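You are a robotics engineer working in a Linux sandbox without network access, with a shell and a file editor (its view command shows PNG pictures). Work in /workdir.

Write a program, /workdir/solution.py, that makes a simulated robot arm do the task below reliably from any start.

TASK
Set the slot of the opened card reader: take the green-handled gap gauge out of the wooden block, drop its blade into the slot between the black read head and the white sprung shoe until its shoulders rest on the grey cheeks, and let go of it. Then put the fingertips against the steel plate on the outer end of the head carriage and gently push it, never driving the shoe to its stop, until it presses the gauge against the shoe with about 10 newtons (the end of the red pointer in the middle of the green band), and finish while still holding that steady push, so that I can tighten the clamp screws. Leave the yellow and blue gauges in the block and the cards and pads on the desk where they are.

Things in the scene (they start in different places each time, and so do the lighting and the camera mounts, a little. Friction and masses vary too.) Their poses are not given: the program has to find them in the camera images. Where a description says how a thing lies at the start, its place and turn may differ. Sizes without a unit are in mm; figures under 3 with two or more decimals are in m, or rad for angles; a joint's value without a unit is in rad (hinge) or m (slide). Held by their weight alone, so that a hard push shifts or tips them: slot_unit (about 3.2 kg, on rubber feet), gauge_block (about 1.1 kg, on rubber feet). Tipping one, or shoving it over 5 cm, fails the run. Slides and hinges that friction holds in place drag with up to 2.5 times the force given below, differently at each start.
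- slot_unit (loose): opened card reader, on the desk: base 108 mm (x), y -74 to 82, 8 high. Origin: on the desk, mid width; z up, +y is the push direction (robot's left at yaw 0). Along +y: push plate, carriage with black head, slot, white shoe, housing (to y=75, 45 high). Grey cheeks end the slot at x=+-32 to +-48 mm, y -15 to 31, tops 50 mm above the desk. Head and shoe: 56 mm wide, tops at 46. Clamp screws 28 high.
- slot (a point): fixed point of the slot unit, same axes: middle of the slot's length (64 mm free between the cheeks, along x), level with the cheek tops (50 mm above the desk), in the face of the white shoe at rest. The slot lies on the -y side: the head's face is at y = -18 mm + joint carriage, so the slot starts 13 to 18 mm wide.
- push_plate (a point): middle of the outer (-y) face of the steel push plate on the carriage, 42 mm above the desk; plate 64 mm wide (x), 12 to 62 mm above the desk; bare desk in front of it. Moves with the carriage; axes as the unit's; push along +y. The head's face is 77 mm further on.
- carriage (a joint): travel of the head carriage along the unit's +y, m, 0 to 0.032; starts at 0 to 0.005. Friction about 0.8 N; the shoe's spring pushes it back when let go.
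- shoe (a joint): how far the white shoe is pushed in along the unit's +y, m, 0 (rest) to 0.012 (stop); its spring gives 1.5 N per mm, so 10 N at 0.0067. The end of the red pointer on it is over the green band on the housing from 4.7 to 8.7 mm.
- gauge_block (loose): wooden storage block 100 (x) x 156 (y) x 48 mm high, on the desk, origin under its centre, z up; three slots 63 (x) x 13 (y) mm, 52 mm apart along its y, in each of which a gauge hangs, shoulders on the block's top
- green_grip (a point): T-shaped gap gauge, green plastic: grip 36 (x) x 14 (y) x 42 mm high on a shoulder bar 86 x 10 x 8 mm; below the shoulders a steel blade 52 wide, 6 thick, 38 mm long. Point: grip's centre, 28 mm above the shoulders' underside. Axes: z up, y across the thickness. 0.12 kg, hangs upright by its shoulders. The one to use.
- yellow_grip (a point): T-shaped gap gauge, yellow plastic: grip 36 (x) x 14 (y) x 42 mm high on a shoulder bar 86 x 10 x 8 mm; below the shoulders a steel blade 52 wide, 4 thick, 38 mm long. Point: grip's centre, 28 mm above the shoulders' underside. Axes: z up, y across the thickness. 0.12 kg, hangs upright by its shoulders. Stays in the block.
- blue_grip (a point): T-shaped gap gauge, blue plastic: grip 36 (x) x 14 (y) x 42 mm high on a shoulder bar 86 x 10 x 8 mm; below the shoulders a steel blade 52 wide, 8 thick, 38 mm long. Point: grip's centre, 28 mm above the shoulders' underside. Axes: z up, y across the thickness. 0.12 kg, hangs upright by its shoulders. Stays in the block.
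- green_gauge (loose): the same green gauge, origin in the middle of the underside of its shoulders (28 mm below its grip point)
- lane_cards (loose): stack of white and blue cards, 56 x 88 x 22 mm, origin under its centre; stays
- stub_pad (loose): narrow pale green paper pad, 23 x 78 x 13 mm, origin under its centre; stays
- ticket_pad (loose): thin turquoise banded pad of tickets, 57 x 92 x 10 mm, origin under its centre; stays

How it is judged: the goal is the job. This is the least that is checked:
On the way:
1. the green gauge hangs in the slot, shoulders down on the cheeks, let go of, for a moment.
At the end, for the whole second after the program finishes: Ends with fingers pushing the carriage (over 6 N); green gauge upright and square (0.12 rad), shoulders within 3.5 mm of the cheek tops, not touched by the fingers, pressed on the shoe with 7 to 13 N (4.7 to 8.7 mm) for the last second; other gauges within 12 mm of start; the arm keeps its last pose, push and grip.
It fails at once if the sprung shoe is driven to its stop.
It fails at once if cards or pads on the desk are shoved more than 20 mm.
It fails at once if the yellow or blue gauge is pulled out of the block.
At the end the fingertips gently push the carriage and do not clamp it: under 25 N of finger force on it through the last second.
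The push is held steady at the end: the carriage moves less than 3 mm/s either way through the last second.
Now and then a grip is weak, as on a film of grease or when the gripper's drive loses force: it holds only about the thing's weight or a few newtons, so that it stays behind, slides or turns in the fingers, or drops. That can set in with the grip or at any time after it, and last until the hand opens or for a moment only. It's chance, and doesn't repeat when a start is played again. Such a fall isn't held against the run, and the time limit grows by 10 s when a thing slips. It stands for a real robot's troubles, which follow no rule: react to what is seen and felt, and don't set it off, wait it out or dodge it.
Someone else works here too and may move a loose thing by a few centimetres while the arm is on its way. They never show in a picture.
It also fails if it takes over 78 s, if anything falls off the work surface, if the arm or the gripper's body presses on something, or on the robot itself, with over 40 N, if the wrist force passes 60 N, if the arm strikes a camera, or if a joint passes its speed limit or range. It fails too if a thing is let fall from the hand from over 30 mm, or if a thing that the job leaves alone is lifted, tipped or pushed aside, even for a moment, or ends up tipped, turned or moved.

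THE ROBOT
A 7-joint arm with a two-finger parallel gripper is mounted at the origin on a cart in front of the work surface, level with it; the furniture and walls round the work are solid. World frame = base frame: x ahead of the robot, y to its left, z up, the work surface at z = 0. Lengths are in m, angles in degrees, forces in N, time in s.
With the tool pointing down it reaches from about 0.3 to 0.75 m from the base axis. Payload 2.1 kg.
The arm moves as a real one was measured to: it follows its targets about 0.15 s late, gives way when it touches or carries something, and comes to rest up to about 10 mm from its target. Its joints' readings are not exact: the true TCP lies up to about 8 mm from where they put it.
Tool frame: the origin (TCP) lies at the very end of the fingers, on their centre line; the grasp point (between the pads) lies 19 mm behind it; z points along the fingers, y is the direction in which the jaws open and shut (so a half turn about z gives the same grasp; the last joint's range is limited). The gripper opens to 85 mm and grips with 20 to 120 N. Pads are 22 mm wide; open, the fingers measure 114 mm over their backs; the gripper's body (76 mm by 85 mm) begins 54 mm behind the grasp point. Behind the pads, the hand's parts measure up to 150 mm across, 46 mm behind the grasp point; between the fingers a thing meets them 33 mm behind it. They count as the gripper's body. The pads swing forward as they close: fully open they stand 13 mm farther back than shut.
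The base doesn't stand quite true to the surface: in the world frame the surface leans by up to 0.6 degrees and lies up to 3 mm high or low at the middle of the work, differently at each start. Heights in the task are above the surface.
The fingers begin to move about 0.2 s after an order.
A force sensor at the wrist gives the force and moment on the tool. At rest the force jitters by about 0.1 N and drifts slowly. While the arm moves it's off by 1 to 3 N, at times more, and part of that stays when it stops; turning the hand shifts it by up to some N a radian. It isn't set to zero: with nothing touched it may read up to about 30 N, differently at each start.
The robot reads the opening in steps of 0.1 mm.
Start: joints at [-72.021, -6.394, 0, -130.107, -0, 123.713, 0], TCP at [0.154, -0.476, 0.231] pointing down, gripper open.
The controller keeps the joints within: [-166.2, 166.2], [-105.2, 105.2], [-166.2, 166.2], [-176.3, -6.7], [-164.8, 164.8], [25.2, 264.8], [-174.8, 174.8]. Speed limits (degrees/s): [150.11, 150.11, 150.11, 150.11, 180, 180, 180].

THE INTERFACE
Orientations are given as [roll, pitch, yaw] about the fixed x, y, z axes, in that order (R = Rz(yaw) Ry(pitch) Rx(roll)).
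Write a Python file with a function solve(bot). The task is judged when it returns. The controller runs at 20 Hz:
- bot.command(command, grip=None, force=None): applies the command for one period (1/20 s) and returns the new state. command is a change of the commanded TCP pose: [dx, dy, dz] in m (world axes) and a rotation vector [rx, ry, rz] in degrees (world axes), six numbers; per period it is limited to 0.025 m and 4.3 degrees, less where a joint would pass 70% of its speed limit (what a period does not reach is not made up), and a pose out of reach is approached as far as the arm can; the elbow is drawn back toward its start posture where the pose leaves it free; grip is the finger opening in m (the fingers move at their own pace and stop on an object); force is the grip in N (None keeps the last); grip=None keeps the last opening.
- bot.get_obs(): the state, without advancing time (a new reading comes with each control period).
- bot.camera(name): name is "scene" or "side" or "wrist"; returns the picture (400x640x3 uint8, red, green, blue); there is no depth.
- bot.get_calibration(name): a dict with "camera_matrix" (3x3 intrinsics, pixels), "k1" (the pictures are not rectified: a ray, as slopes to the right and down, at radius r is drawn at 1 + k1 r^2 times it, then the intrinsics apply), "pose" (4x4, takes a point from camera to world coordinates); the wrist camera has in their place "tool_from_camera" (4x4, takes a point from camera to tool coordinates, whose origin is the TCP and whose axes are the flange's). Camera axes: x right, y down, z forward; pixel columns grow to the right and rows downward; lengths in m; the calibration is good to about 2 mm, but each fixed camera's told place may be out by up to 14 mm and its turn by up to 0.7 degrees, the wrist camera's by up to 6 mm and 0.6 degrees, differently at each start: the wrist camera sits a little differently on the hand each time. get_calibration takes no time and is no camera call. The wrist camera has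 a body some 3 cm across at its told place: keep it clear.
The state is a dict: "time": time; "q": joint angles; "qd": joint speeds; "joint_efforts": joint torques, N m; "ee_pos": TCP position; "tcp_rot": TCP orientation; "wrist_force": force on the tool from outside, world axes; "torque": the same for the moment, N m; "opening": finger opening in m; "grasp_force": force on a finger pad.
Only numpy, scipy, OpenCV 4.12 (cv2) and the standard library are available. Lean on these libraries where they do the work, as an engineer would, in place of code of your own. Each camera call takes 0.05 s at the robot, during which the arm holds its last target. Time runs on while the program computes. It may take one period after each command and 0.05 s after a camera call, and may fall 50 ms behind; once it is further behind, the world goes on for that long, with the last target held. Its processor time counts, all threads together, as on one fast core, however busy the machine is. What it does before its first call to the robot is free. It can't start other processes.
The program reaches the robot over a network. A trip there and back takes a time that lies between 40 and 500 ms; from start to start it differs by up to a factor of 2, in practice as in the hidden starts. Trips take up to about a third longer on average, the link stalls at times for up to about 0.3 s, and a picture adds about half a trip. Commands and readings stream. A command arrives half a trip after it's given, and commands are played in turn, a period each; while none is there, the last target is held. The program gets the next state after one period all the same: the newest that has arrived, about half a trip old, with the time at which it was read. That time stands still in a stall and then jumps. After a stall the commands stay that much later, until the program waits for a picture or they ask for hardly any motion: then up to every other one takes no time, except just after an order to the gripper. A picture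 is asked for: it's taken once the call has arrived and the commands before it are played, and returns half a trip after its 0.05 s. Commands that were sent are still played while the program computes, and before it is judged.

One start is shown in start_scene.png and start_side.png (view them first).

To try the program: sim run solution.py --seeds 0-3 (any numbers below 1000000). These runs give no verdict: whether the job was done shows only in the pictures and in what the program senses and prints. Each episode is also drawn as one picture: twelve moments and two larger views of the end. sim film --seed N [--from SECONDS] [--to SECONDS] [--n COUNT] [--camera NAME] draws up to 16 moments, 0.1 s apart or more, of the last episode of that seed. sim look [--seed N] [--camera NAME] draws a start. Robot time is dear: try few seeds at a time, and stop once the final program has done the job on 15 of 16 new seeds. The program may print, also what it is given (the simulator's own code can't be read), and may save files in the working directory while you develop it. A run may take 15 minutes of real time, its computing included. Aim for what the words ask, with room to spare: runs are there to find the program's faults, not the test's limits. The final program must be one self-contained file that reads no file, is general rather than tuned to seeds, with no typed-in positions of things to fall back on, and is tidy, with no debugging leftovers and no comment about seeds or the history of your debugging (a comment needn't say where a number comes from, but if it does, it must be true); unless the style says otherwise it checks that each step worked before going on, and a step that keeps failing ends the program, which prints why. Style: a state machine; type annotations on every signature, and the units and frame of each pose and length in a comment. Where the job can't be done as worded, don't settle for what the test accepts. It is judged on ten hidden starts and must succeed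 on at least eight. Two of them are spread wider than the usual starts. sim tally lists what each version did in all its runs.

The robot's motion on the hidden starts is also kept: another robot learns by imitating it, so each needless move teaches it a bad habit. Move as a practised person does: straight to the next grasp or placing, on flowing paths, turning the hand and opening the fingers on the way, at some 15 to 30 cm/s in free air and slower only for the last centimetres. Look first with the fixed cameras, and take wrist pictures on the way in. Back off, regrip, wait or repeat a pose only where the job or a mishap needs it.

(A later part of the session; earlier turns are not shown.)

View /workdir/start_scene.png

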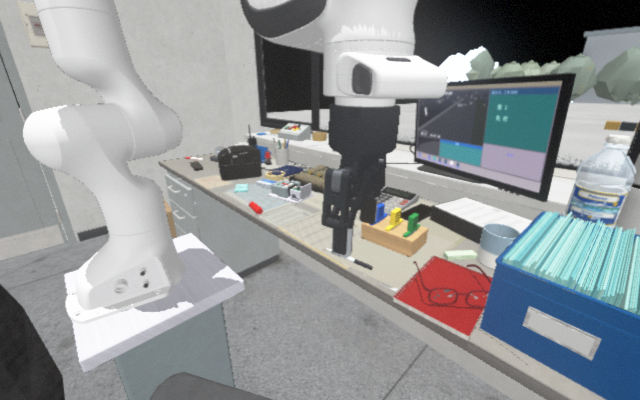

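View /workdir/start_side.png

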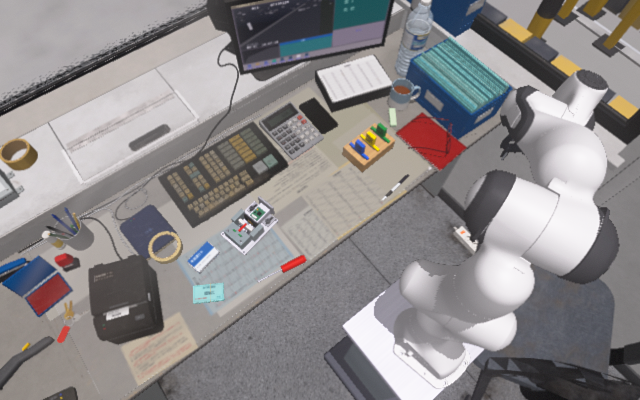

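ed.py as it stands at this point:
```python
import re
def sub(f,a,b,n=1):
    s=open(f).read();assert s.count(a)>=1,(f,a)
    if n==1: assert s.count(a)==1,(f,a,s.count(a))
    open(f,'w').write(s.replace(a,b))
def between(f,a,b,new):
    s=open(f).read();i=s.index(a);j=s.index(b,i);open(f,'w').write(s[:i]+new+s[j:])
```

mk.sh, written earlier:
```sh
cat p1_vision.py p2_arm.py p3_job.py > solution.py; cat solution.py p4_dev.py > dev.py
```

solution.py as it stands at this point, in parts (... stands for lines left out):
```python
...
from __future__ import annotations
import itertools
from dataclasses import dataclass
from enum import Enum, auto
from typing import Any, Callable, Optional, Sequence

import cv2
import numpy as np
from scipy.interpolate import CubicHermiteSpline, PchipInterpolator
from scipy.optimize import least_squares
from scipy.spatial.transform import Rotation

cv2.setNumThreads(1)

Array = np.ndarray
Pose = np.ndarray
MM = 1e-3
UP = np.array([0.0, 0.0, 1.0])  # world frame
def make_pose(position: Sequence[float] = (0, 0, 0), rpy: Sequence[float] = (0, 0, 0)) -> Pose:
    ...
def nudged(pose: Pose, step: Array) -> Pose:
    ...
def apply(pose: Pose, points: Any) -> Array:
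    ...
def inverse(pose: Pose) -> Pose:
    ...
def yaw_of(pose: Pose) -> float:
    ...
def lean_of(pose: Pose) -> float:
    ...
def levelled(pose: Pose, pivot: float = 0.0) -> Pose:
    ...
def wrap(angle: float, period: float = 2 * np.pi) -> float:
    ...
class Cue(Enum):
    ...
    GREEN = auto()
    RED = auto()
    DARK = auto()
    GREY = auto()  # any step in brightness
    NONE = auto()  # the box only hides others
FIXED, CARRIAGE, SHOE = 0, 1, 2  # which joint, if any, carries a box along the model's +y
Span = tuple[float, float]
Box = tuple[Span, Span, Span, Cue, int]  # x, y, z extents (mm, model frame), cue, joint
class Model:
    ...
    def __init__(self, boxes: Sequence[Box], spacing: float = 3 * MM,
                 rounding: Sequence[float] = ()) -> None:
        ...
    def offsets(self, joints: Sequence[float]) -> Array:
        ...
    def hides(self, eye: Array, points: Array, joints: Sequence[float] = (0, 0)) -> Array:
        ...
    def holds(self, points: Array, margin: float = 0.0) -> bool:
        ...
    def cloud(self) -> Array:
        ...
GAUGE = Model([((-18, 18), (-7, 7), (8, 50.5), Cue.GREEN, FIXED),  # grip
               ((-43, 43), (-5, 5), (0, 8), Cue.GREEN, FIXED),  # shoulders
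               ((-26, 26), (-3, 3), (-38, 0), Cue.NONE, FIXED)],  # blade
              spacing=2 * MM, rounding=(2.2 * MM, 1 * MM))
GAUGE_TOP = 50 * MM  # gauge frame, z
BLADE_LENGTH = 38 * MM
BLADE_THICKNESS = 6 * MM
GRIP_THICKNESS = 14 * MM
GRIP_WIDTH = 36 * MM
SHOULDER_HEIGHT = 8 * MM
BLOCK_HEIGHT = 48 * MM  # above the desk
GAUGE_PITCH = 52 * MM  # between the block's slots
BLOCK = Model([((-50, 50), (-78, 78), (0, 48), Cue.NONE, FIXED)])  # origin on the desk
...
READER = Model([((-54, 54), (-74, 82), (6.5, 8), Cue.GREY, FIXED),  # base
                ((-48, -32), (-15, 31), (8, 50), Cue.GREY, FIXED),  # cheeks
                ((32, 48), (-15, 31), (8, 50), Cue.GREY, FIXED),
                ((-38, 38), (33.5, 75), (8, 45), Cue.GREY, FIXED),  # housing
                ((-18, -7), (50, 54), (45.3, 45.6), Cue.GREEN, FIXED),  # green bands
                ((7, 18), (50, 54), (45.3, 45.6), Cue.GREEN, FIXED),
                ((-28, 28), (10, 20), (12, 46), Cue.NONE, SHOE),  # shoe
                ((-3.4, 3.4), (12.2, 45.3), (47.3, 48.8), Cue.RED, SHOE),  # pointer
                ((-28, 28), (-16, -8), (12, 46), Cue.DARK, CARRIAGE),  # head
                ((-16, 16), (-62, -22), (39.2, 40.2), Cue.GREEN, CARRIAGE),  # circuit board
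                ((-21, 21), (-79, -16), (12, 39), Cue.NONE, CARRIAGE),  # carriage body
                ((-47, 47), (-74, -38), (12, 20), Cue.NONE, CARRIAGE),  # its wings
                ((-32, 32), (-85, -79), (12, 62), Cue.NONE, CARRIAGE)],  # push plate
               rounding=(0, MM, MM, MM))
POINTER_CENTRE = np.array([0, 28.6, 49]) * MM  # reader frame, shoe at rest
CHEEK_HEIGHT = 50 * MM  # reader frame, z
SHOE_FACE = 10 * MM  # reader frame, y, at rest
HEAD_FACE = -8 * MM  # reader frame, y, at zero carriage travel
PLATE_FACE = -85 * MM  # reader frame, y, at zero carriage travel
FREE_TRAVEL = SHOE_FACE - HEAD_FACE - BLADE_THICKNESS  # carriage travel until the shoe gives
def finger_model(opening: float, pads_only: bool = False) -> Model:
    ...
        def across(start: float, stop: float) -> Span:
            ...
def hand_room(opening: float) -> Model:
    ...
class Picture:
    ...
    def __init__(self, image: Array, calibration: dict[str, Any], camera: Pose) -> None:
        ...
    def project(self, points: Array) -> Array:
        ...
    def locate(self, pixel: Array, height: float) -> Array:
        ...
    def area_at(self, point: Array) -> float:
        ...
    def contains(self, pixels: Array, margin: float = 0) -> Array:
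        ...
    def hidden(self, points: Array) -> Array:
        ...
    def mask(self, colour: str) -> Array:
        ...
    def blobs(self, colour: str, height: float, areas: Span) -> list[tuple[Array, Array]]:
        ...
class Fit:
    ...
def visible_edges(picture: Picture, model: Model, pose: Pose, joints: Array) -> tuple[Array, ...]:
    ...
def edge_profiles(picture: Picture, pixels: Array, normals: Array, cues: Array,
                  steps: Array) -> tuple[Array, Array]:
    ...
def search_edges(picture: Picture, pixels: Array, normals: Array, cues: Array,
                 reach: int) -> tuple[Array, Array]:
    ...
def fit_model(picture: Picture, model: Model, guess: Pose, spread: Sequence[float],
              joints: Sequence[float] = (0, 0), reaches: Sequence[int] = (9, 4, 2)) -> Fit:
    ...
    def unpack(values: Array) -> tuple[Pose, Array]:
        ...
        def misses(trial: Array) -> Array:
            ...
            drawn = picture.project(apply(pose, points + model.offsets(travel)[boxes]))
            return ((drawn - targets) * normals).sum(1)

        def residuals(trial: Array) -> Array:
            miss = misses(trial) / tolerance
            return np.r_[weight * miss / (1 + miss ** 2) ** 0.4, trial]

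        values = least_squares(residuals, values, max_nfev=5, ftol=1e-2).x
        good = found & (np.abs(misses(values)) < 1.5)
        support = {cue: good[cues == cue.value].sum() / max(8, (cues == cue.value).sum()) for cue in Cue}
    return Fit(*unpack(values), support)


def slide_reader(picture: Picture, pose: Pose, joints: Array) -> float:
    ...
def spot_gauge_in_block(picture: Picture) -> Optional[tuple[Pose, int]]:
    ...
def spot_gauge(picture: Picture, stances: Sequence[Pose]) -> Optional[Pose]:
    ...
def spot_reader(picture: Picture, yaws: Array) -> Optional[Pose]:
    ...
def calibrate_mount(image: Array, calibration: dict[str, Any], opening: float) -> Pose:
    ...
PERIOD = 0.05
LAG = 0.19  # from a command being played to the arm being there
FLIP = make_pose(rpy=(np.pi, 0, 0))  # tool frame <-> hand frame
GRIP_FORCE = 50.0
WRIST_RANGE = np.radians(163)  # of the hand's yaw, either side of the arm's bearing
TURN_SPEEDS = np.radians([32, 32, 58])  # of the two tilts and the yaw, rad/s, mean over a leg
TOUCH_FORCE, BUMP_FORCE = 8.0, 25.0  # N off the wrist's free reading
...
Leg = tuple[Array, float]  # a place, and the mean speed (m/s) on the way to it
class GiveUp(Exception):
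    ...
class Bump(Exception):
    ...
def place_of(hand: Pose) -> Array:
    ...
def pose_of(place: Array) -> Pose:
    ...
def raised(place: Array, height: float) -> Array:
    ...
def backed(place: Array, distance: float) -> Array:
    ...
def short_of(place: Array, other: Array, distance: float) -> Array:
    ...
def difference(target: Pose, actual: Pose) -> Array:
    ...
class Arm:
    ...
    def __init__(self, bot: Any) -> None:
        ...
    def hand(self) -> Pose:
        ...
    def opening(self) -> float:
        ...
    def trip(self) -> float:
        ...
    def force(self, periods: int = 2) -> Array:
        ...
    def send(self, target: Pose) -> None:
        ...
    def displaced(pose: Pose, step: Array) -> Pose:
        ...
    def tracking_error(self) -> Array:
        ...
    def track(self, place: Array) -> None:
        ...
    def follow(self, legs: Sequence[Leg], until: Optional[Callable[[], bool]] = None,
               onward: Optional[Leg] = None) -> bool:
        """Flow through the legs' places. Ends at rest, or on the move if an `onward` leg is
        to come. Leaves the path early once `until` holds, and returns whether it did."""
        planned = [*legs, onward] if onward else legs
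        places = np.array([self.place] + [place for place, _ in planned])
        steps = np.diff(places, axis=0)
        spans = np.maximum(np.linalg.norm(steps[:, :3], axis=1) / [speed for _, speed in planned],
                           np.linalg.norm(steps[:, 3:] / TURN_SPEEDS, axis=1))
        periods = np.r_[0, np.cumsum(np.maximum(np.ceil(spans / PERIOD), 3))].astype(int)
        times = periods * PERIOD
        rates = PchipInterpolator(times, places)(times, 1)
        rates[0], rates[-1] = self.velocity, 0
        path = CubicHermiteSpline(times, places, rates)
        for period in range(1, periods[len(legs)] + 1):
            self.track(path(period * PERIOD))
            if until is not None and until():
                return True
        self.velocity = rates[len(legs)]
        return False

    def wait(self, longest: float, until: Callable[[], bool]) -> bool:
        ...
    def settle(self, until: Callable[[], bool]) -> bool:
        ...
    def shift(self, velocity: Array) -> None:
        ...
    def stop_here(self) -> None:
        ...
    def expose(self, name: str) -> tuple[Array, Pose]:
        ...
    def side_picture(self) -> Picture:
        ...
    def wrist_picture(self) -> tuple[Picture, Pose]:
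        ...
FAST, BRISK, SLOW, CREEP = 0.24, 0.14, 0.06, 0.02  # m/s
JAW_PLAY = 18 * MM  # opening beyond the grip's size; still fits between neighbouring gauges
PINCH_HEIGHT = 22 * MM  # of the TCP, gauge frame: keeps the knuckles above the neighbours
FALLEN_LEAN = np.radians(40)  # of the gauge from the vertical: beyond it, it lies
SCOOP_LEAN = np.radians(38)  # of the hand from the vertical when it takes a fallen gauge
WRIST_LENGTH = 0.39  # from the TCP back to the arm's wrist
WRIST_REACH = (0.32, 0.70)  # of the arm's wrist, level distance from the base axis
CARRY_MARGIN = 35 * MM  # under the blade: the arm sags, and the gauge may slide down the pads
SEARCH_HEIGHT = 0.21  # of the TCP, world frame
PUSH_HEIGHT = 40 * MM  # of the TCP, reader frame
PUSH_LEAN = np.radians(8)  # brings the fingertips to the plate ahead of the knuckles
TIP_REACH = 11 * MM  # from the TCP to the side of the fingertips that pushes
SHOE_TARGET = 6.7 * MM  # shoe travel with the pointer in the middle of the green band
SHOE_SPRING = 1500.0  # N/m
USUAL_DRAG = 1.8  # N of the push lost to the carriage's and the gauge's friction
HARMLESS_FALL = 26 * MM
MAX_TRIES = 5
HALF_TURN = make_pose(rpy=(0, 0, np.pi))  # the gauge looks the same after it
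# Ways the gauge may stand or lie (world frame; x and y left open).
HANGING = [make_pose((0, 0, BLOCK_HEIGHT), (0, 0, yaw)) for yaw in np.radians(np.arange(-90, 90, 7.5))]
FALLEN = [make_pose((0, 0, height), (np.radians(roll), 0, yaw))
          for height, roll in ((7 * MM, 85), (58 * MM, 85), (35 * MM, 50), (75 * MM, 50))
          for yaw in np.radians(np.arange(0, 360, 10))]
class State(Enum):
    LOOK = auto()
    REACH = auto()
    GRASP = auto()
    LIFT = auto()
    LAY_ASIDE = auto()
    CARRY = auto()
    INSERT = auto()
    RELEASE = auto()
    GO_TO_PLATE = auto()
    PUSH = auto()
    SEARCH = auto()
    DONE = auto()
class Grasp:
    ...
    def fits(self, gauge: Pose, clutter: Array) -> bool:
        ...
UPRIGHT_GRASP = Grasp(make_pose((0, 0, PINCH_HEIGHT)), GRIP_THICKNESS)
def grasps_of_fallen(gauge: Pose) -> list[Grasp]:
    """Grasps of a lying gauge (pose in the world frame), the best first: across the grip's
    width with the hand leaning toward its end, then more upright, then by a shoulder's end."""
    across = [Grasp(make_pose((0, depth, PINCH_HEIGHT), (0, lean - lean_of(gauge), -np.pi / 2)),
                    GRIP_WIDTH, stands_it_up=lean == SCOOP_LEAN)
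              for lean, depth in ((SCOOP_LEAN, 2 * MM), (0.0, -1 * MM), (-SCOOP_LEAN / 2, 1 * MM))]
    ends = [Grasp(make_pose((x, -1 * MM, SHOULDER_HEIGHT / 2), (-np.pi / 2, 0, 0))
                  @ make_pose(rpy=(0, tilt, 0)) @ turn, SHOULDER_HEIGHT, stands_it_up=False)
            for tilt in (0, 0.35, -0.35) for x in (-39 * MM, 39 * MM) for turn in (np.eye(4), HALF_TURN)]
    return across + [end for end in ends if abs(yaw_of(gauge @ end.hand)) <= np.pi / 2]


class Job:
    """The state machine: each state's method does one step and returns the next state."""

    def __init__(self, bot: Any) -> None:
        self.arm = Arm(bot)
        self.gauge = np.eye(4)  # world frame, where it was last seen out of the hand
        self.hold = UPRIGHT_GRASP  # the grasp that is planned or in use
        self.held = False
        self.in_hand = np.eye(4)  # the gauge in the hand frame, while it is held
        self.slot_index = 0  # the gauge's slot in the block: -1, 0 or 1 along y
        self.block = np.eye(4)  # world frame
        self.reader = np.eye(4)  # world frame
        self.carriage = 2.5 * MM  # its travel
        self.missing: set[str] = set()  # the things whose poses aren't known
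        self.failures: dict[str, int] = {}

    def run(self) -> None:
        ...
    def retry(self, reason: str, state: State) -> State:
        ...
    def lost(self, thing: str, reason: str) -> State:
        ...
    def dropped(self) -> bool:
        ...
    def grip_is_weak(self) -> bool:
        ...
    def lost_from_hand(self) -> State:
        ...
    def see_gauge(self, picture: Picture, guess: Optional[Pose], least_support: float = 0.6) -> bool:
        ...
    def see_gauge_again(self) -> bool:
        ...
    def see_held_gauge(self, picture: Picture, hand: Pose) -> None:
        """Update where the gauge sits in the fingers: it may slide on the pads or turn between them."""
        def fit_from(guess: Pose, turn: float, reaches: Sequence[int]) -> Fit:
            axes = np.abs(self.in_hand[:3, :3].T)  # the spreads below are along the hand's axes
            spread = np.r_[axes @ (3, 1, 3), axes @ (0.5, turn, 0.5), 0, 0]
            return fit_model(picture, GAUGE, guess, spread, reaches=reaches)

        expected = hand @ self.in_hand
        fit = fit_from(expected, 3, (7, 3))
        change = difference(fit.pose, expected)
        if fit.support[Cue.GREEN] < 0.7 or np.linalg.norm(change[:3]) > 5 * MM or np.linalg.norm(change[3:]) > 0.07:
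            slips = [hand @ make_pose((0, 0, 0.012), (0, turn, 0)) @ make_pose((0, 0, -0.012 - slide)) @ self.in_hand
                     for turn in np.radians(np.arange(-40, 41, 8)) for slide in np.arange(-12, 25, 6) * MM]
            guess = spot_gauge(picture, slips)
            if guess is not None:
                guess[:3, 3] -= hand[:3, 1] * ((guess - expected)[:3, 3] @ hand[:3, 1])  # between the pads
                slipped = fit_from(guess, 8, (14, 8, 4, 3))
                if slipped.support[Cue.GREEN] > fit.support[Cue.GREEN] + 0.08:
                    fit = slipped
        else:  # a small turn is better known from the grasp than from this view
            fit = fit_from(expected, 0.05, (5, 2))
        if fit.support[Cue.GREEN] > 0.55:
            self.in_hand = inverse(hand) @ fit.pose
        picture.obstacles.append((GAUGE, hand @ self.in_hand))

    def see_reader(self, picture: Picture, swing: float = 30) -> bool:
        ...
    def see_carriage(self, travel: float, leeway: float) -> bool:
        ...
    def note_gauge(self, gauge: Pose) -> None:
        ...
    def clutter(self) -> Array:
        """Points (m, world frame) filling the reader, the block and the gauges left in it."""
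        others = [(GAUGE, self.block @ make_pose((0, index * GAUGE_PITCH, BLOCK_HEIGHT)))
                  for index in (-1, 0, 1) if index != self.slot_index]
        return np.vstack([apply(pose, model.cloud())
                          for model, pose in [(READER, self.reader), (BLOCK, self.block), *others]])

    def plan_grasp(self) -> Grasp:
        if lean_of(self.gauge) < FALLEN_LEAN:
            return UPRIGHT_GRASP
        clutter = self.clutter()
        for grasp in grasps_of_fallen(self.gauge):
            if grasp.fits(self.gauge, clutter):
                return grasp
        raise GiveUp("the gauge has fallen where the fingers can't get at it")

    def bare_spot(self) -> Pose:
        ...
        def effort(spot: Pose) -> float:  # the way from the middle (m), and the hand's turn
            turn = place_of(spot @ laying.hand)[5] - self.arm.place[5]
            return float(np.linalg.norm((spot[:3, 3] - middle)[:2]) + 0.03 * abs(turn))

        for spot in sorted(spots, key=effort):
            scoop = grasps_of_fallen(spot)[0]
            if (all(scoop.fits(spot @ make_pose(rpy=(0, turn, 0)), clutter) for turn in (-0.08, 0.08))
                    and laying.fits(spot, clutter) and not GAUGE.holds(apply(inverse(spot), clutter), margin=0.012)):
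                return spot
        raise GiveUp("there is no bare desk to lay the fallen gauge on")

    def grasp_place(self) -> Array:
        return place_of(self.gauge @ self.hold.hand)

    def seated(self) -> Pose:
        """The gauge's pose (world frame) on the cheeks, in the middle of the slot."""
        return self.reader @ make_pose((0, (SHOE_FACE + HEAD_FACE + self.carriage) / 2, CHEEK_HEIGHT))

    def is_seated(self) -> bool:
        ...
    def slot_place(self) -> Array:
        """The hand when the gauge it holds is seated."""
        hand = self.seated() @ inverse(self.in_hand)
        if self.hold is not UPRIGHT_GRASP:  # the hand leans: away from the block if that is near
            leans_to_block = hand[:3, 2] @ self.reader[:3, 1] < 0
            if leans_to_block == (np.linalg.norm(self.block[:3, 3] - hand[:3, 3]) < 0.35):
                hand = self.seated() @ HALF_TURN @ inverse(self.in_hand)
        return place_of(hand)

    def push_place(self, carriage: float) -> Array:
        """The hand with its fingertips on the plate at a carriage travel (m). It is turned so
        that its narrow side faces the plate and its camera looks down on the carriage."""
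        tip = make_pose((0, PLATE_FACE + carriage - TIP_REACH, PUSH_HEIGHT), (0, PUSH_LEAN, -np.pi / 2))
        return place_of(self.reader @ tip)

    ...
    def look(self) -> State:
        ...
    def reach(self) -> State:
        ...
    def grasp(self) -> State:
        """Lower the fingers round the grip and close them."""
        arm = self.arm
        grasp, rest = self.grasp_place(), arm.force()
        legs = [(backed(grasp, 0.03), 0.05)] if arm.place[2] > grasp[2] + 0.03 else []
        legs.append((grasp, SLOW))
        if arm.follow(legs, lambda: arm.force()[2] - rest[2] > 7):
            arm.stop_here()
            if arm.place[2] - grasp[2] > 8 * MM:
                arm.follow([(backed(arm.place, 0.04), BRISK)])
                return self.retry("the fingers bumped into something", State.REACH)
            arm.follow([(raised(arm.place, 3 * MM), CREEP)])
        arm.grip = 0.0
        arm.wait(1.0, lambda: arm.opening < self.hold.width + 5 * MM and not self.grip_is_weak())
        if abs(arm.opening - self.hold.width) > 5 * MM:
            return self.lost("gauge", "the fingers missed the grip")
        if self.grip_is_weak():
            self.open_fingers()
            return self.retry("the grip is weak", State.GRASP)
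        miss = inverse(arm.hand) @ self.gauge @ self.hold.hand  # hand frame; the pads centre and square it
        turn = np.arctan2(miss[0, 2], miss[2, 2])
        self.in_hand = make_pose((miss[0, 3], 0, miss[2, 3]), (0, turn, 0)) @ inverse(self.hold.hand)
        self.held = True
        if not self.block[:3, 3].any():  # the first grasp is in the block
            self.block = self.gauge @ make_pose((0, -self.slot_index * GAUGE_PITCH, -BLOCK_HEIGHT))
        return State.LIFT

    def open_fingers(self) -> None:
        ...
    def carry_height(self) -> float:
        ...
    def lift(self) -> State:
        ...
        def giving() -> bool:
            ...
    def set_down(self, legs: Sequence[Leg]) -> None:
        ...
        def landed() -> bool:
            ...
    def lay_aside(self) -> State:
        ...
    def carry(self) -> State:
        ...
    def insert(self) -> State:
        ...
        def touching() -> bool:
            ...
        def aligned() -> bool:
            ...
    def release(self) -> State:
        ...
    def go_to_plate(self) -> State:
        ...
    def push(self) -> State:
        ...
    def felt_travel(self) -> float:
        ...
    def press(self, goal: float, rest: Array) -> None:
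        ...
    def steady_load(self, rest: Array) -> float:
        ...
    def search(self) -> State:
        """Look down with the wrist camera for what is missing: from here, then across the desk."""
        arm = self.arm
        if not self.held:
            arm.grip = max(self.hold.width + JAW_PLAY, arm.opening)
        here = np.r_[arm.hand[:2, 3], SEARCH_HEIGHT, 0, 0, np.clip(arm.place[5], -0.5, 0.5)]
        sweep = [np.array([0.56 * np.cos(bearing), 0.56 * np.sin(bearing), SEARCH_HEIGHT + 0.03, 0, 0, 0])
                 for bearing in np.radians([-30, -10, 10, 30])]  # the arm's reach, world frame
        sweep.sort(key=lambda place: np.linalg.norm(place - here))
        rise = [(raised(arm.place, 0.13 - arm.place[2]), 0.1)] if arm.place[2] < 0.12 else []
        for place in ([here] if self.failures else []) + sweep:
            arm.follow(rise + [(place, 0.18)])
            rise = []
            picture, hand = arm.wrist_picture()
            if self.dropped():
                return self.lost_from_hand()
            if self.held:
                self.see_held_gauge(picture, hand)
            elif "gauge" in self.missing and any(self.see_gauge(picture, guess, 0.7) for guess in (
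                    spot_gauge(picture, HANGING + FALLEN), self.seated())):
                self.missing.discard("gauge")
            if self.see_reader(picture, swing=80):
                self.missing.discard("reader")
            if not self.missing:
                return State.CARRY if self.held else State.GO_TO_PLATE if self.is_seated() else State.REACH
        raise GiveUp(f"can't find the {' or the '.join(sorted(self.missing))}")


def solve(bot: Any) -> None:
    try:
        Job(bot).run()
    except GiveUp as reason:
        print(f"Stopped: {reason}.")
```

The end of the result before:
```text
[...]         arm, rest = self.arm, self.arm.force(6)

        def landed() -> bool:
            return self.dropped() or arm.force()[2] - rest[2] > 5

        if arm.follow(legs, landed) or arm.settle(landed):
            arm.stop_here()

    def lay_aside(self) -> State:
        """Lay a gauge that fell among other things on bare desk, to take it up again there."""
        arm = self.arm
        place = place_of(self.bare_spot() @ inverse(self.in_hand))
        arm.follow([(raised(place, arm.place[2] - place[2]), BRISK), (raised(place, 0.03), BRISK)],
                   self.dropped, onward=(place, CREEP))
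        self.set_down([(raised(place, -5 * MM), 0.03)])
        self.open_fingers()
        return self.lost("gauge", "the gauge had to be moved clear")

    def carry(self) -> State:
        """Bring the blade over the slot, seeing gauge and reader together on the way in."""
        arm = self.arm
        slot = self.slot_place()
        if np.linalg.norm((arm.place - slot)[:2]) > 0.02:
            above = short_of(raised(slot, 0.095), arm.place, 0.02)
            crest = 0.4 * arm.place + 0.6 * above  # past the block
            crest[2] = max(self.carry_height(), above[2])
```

```bash
cd /workdir; cat > e4.py <<'E'
from ed import *
J='p3_job.py'
sub(J,'''                return State.CARRY if self.held else State.GO_TO_PLATE if self.is_seated() else State.REACH
''','''                if self.held:
                    return State.CARRY if self.hold.stands_it_up else State.LAY_ASIDE
                return State.GO_TO_PLATE if self.is_seated() else State.REACH
''')
sub(J,"        self.block = np.eye(4)  # world frame\n","        self.block = np.eye(4)  # world frame, worked out at the first grasp\n        self.block_known = False\n")
sub(J,"        if not self.block[:3, 3].any():  # the first grasp is in the block\n","        if not self.block_known:\n            self.block_known = True\n")
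sub(J,"self.carriage = 2.5 * MM  # its travel","self.carriage = 2.5 * MM  # its travel along the reader's y")
sub(J,"HARMLESS_FALL = 26 * MM\n","HARMLESS_FALL = 26 * MM  # of the gauge, back into its slot\n")
sub(J,"    def plan_grasp(self) -> Grasp:\n",'    def plan_grasp(self) -> Grasp:\n        """The best grasp for which there is room, as the gauge stands or lies."""\n')
sub(J,"    def grasp_place(self) -> Array:\n",'    def grasp_place(self) -> Array:\n        """The hand\'s place (world frame) for the planned grasp."""\n')
sub(J,'"""The hand when the gauge it holds is seated."""','"""The hand\'s place (world frame) when the gauge it holds is seated."""')
sub(J,'''"""The hand with its fingertips on the plate at a carriage travel (m). It is turned so
        that its narrow side faces the plate and its camera looks down on the carriage."""''','''"""The hand's place (world frame) with its fingertips on the plate at a carriage travel
        (m): its narrow side faces the plate and its camera looks down on the carriage."""''')
sub(J,'''    """The state machine: each state's method does one step and returns the next state."""''','''    """The state machine: each state's method does one step and returns the next state.
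    Its places and the offsets added to them are in the world frame, in m and rad."""''')
sub(J,'''def solve(bot: Any) -> None:
''','''def solve(bot: Any) -> None:
    """Do the job, or print why it can't be done."""
''')
sub(J,'''                    and laying.fits(spot, clutter) and not GAUGE.holds(apply(inverse(spot), clutter), margin=0.012)):''','''                    and laying.fits(spot, clutter)
                    and not GAUGE.holds(apply(inverse(spot), clutter), margin=0.012)):''')
sub(J,"        if fit.support[Cue.GREEN] < 0.7 or np.linalg.norm(change[:3]) > 5 * MM or np.linalg.norm(change[3:]) > 0.07:\n            slips = [hand @ make_pose((0, 0, 0.012), (0, turn, 0)) @ make_pose((0, 0, -0.012 - slide)) @ self.in_hand\n",
"        if (fit.support[Cue.GREEN] < 0.7 or np.linalg.norm(change[:3]) > 5 * MM\n                or np.linalg.norm(change[3:]) > 0.07):\n            pivot = 12 * MM  # the middle of the pads' contact, hand frame, z\n            slips = [hand @ make_pose((0, 0, pivot), (0, turn, 0)) @ make_pose((0, 0, -pivot - slide)) @ self.in_hand\n")
E
python3 e4.py; sh mk.sh; python3 - <<'E'
import ast,re
s=open('/workdir/solution.py').read();t=ast.parse(s)
for n in ast.walk(t):
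    if isinstance(n,ast.FunctionDef):
        if n.returns is None or any(a.annotation is None and a.arg!='self' for a in n.args.args):print('annot',n.name)
        if len(re.findall(r'\b'+n.name+r'\b',s))<2:print('unused?',n.name)
for w in set(re.findall(r'\b[A-Z][A-Z_]{2,}\b',s))|{'itertools','dataclass','Callable','least_squares','PchipInterpolator'}:
    if len(re.findall(r'\b'+w+r'\b',s))<2:print('once',w)
print(max(map(len,s.split('\n'))),s.count('\n'),'seed' in s)
E
sim run solution.py --seeds 100-103; sim tally | tail -2
```

```text
unused? solve
unused? look
unused? lift
unused? lay_aside
unused? carry
unused? insert
unused? release
unused? go_to_plate
once LUT
once INTER_LINEAR
once CC_STAT_AREA
once BORDER_REPLICATE
117 1286 False
seed 100: ran (17.75 s)
  peaks (forces smoothed over 0.04 s; joint_speed as a share of its limit): {'wrist_N': 12.13, 'joint_speed': 0.38}
  printed:
    Holding: shoe in by 6.7 mm (10.1 N), push 11.9 N.
seed 101: ran (22.42 s, 0.06 s of it while the program computed)
  peaks (forces smoothed over 0.04 s; joint_speed as a share of its limit): {'wrist_N': 12.69, 'joint_speed': 0.28}
  printed:
    5.3 s: the gauge slipped out of the fingers
    Holding: shoe in by 6.7 mm (10.0 N), push 12.8 N.
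seed 102: ran (17.37 s, 0.05 s of it while the program computed)
  peaks (forces smoothed over 0.04 s; joint_speed as a share of its limit): {'wrist_N': 11.92, 'joint_speed': 0.28}; upsets: ['slot_unit was moved 26 mm at 3.1 s']
  printed:
    Holding: shoe in by 7.0 mm (10.5 N), push 11.7 N.
seed 103: ran (18.27 s)
  peaks (forces smoothed over 0.04 s; joint_speed as a share of its limit): {'wrist_N': 11.62, 'joint_speed': 0.29}; upsets: ['slot_unit was moved 18 mm at 7.2 s']
  printed:
    Holding: shoe in by 6.1 mm (9.1 N), push 11.8 N.
seed 100 drawn, picture: /workdir/pics/film_47_100.png
seed 101 drawn, picture: /workdir/pics/film_47_101.png
seed 102 drawn, picture: /workdir/pics/film_47_102.png
seed 103 drawn, picture: /workdir/pics/film_47_103.png
4 run
version 10, devh.py: 3 runs, on seeds 0,2,4; peak wrist force 13 N, highest fall 91 mm, largest shift of a thing to be left alone 0 mm
version 11, solution.py as it stands: 4 runs, on seeds 100-103; peak wrist force 13 N, highest fall 0 mm, largest shift of a thing to be left alone 0 mm
```

View /workdir/pics/film_47_101.png

```bash
cd /workdir; sim run solution.py --seeds 104-107; sim tally | tail -1
```

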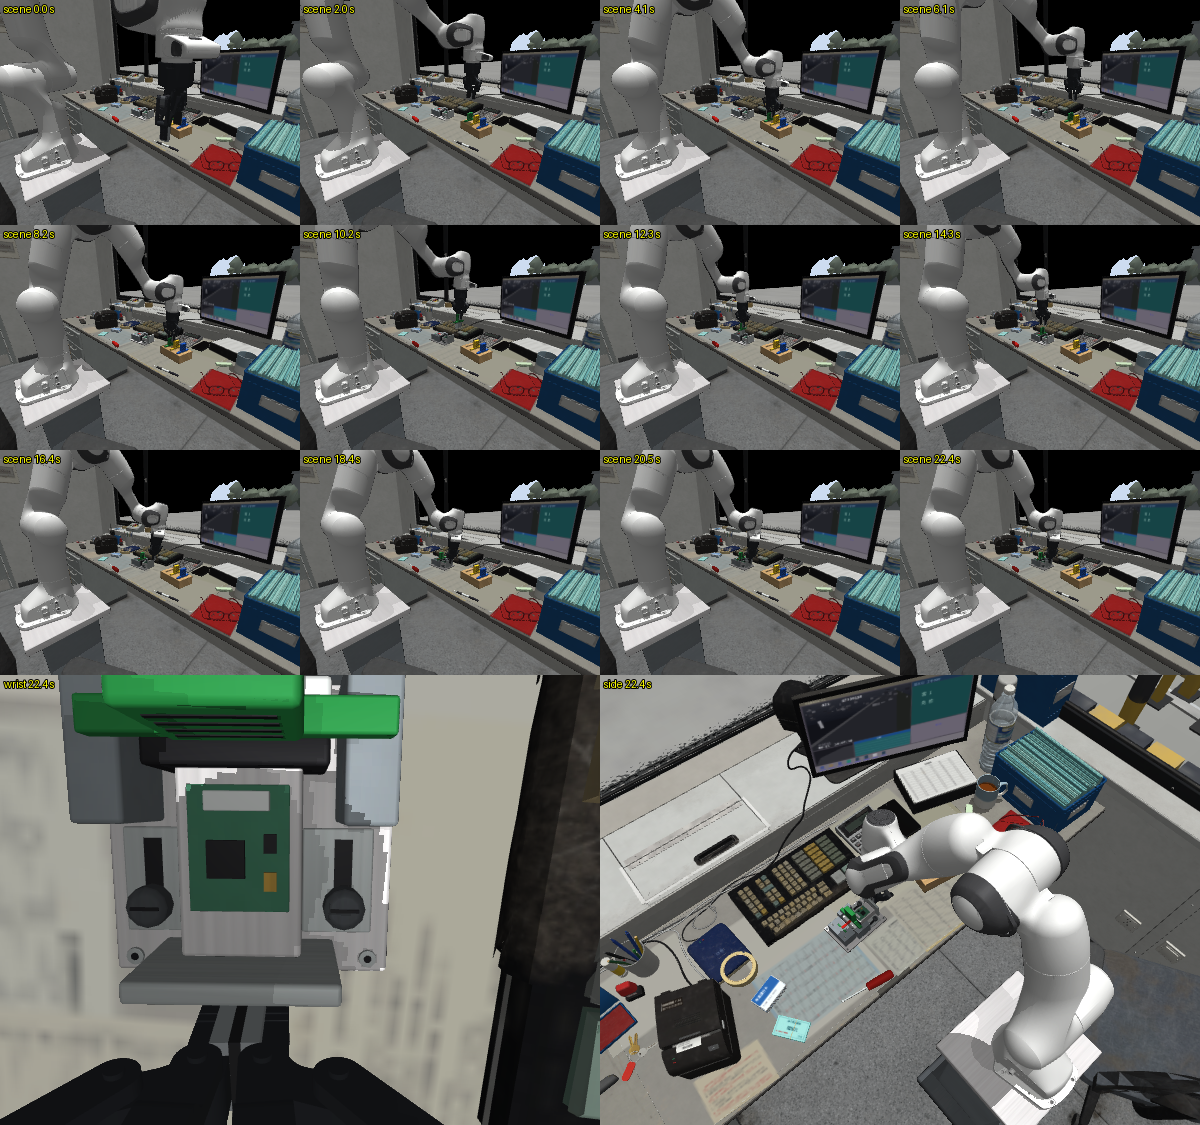

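```text
seed 104: ran (18.02 s, 0.1 s of it while the program computed)
  peaks (forces smoothed over 0.04 s; joint_speed as a share of its limit): {'wrist_N': 11.87, 'joint_speed': 0.29}
  printed:
    Holding: shoe in by 6.3 mm (9.5 N), push 11.8 N.
seed 105: ran (17.61 s, 0.05 s of it while the program computed)
  peaks (forces smoothed over 0.04 s; joint_speed as a share of its limit): {'wrist_N': 12.18, 'joint_speed': 0.32}; upsets: ['slot_unit was moved 29 mm at 6.5 s']
  printed:
    Holding: shoe in by 6.6 mm (9.9 N), push 11.8 N.
seed 106: ran (17.8 s)
  peaks (forces smoothed over 0.04 s; joint_speed as a share of its limit): {'wrist_N': 11.87, 'joint_speed': 0.29}
  printed:
    Holding: shoe in by 6.0 mm (9.0 N), push 11.7 N.
seed 107: ran (17.52 s)
  peaks (forces smoothed over 0.04 s; joint_speed as a share of its limit): {'wrist_N': 11.72, 'joint_speed': 0.29}
  printed:
    Holding: shoe in by 6.6 mm (9.9 N), push 11.6 N.
seed 104 drawn, picture: /workdir/pics/film_51_104.png
seed 105 drawn, picture: /workdir/pics/film_51_105.png
seed 106 drawn, picture: /workdir/pics/film_51_106.png
seed 107 drawn, picture: /workdir/pics/film_51_107.png
4 run
version 11, solution.py as it stands: 8 runs, on seeds 100-107; peak wrist force 13 N, highest fall 0 mm, largest shift of a thing to be left alone 0 mm
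```

```bash
cd /workdir; sim run solution.py --seeds 108-111 | grep -v drawn; sim tally | tail -1
```

```text
seed 108: ran (18.18 s)
  peaks (forces smoothed over 0.04 s; joint_speed as a share of its limit): {'wrist_N': 11.81, 'joint_speed': 0.3}; upsets: ['slot_unit was moved 27 mm at 6.9 s']
  printed:
    Holding: shoe in by 6.2 mm (9.3 N), push 11.9 N.
seed 109: ran (18.18 s)
  peaks (forces smoothed over 0.04 s; joint_speed as a share of its limit): {'wrist_N': 12.01, 'joint_speed': 0.35}
  printed:
    Holding: shoe in by 6.8 mm (10.3 N), push 12.0 N.
seed 110: ran (18.78 s)
  peaks (forces smoothed over 0.04 s; joint_speed as a share of its limit): {'wrist_N': 12.78, 'joint_speed': 0.29}
  printed:
    Holding: shoe in by 6.6 mm (9.8 N), push 12.9 N.
seed 111: ran (18.1 s)
  peaks (forces smoothed over 0.04 s; joint_speed as a share of its limit): {'wrist_N': 12.36, 'joint_speed': 0.28}
  printed:
    Holding: shoe in by 6.6 mm (9.9 N), push 11.8 N.
4 run
version 11, solution.py as it stands: 12 runs, on seeds 100-111; peak wrist force 13 N, highest fall 0 mm, largest shift of a thing to be left alone 0 mm
```

```bash
cd /workdir; sim run solution.py --seeds 112-115 | grep -v drawn; sim tally | tail -1; python3 - <<'E'
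import cv2,glob,numpy as np
L=[]
for s in range(100,116):
    f=cv2.imread(glob.glob(f'/workdir/pics/film_*_{s}.png')[0])[675:,:600];f=cv2.resize(f,(440,330));cv2.putText(f,str(s),(370,25),0,.8,(0,0,255),2);L.append(f)
cv2.imwrite('/workdir/a.png',np.vstack([np.hstack(L[i:i+4]) for i in range(0,16,4)]))
E
```

View /workdir/a.png

```text
seed 112: ran (17.34 s)
  peaks (forces smoothed over 0.04 s; joint_speed as a share of its limit): {'wrist_N': 11.91, 'joint_speed': 0.29}
  printed:
    Holding: shoe in by 6.5 mm (9.7 N), push 11.8 N.
seed 113: ran (17.42 s)
  peaks (forces smoothed over 0.04 s; joint_speed as a share of its limit): {'wrist_N': 11.53, 'joint_speed': 0.29}
  printed:
    Holding: shoe in by 6.6 mm (9.9 N), push 11.6 N.
seed 114: ran (17.43 s)
  peaks (forces smoothed over 0.04 s; joint_speed as a share of its limit): {'wrist_N': 11.97, 'joint_speed': 0.45}
  printed:
    Holding: shoe in by 6.2 mm (9.2 N), push 11.8 N.
seed 115: ran (18.07 s)
  peaks (forces smoothed over 0.04 s; joint_speed as a share of its limit): {'wrist_N': 11.89, 'joint_speed': 0.29}
  printed:
    Holding: shoe in by 6.8 mm (10.2 N), push 11.7 N.
4 run
version 11, solution.py as it stands: 16 runs, on seeds 100-115; peak wrist force 13 N, highest fall 0 mm, largest shift of a thing to be left alone 0 mm
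```

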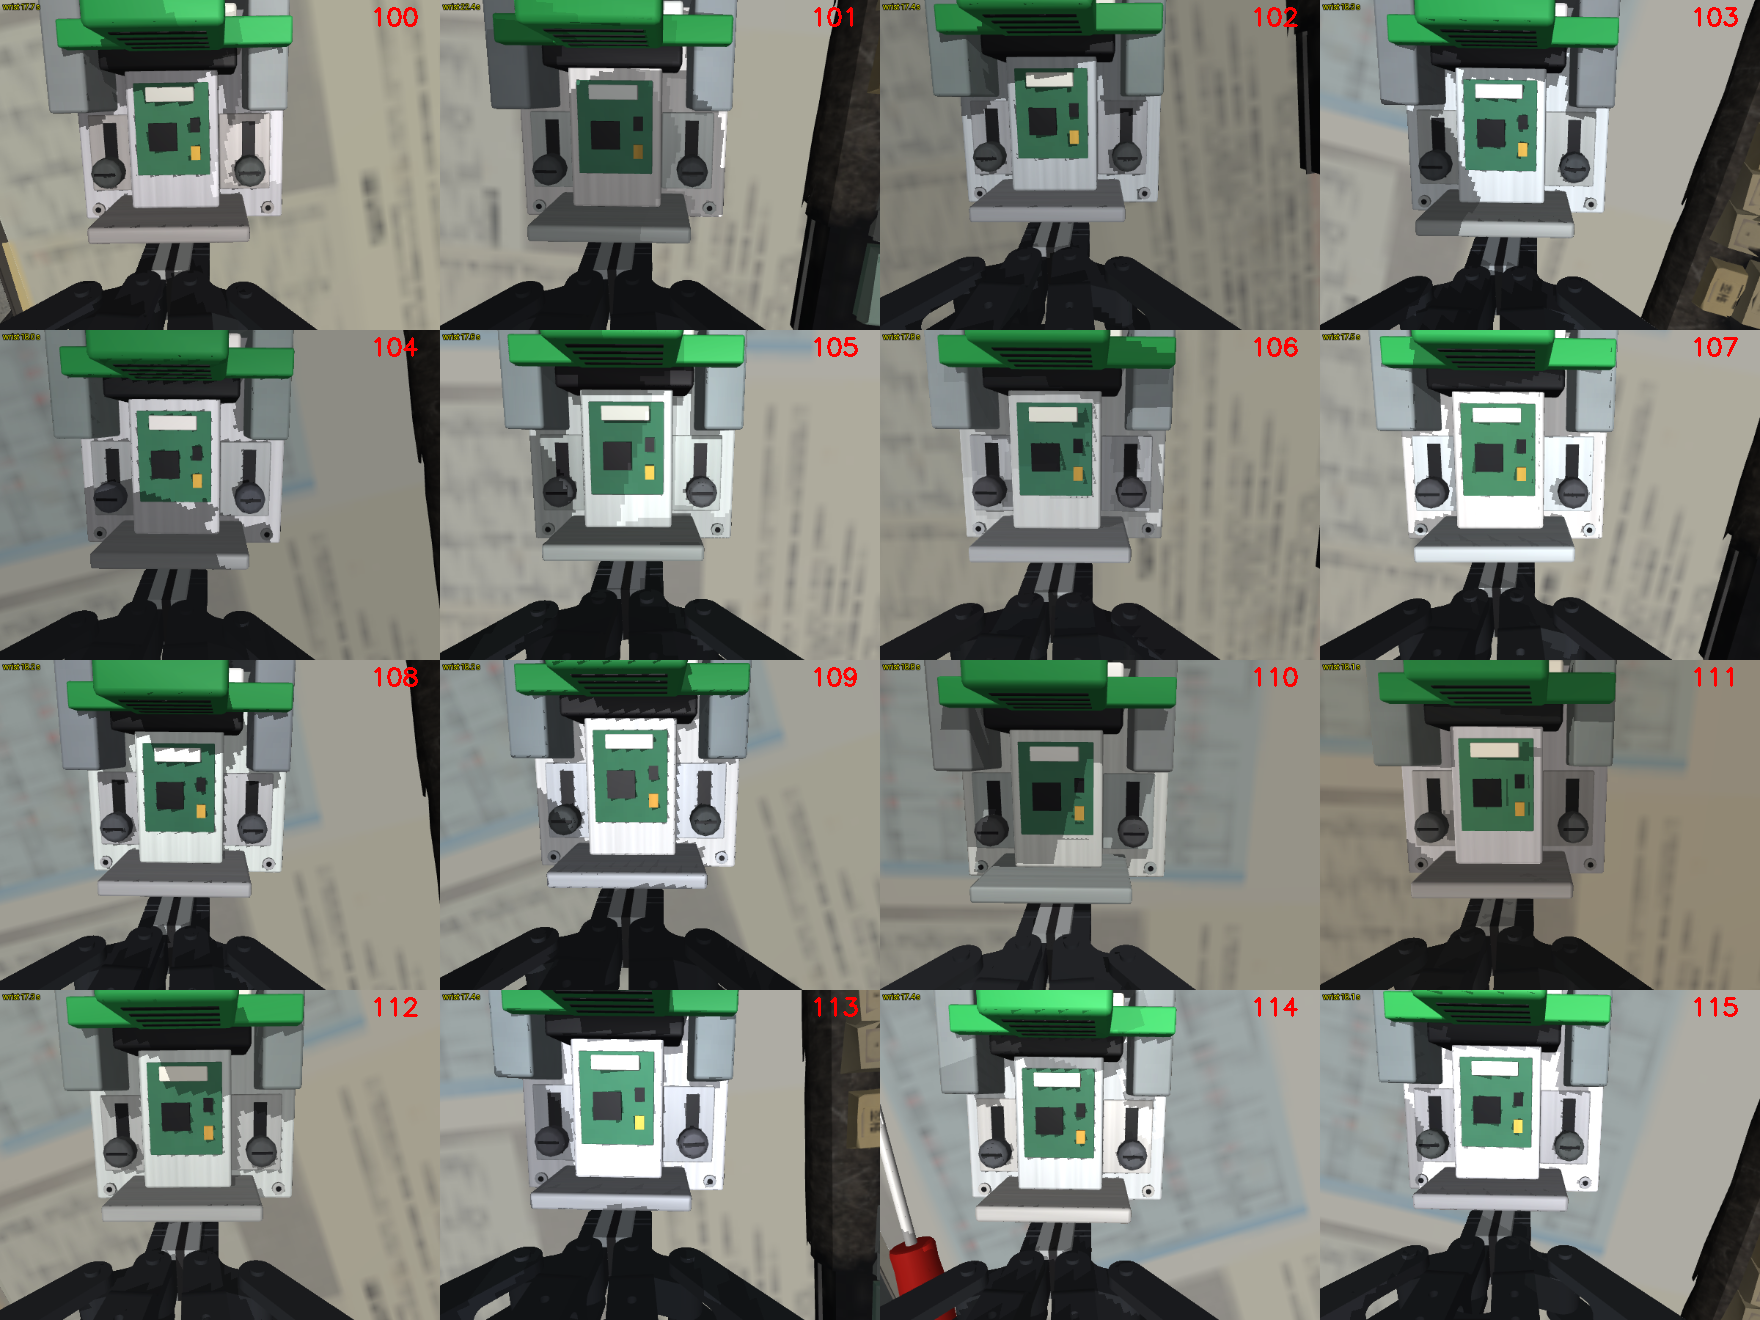

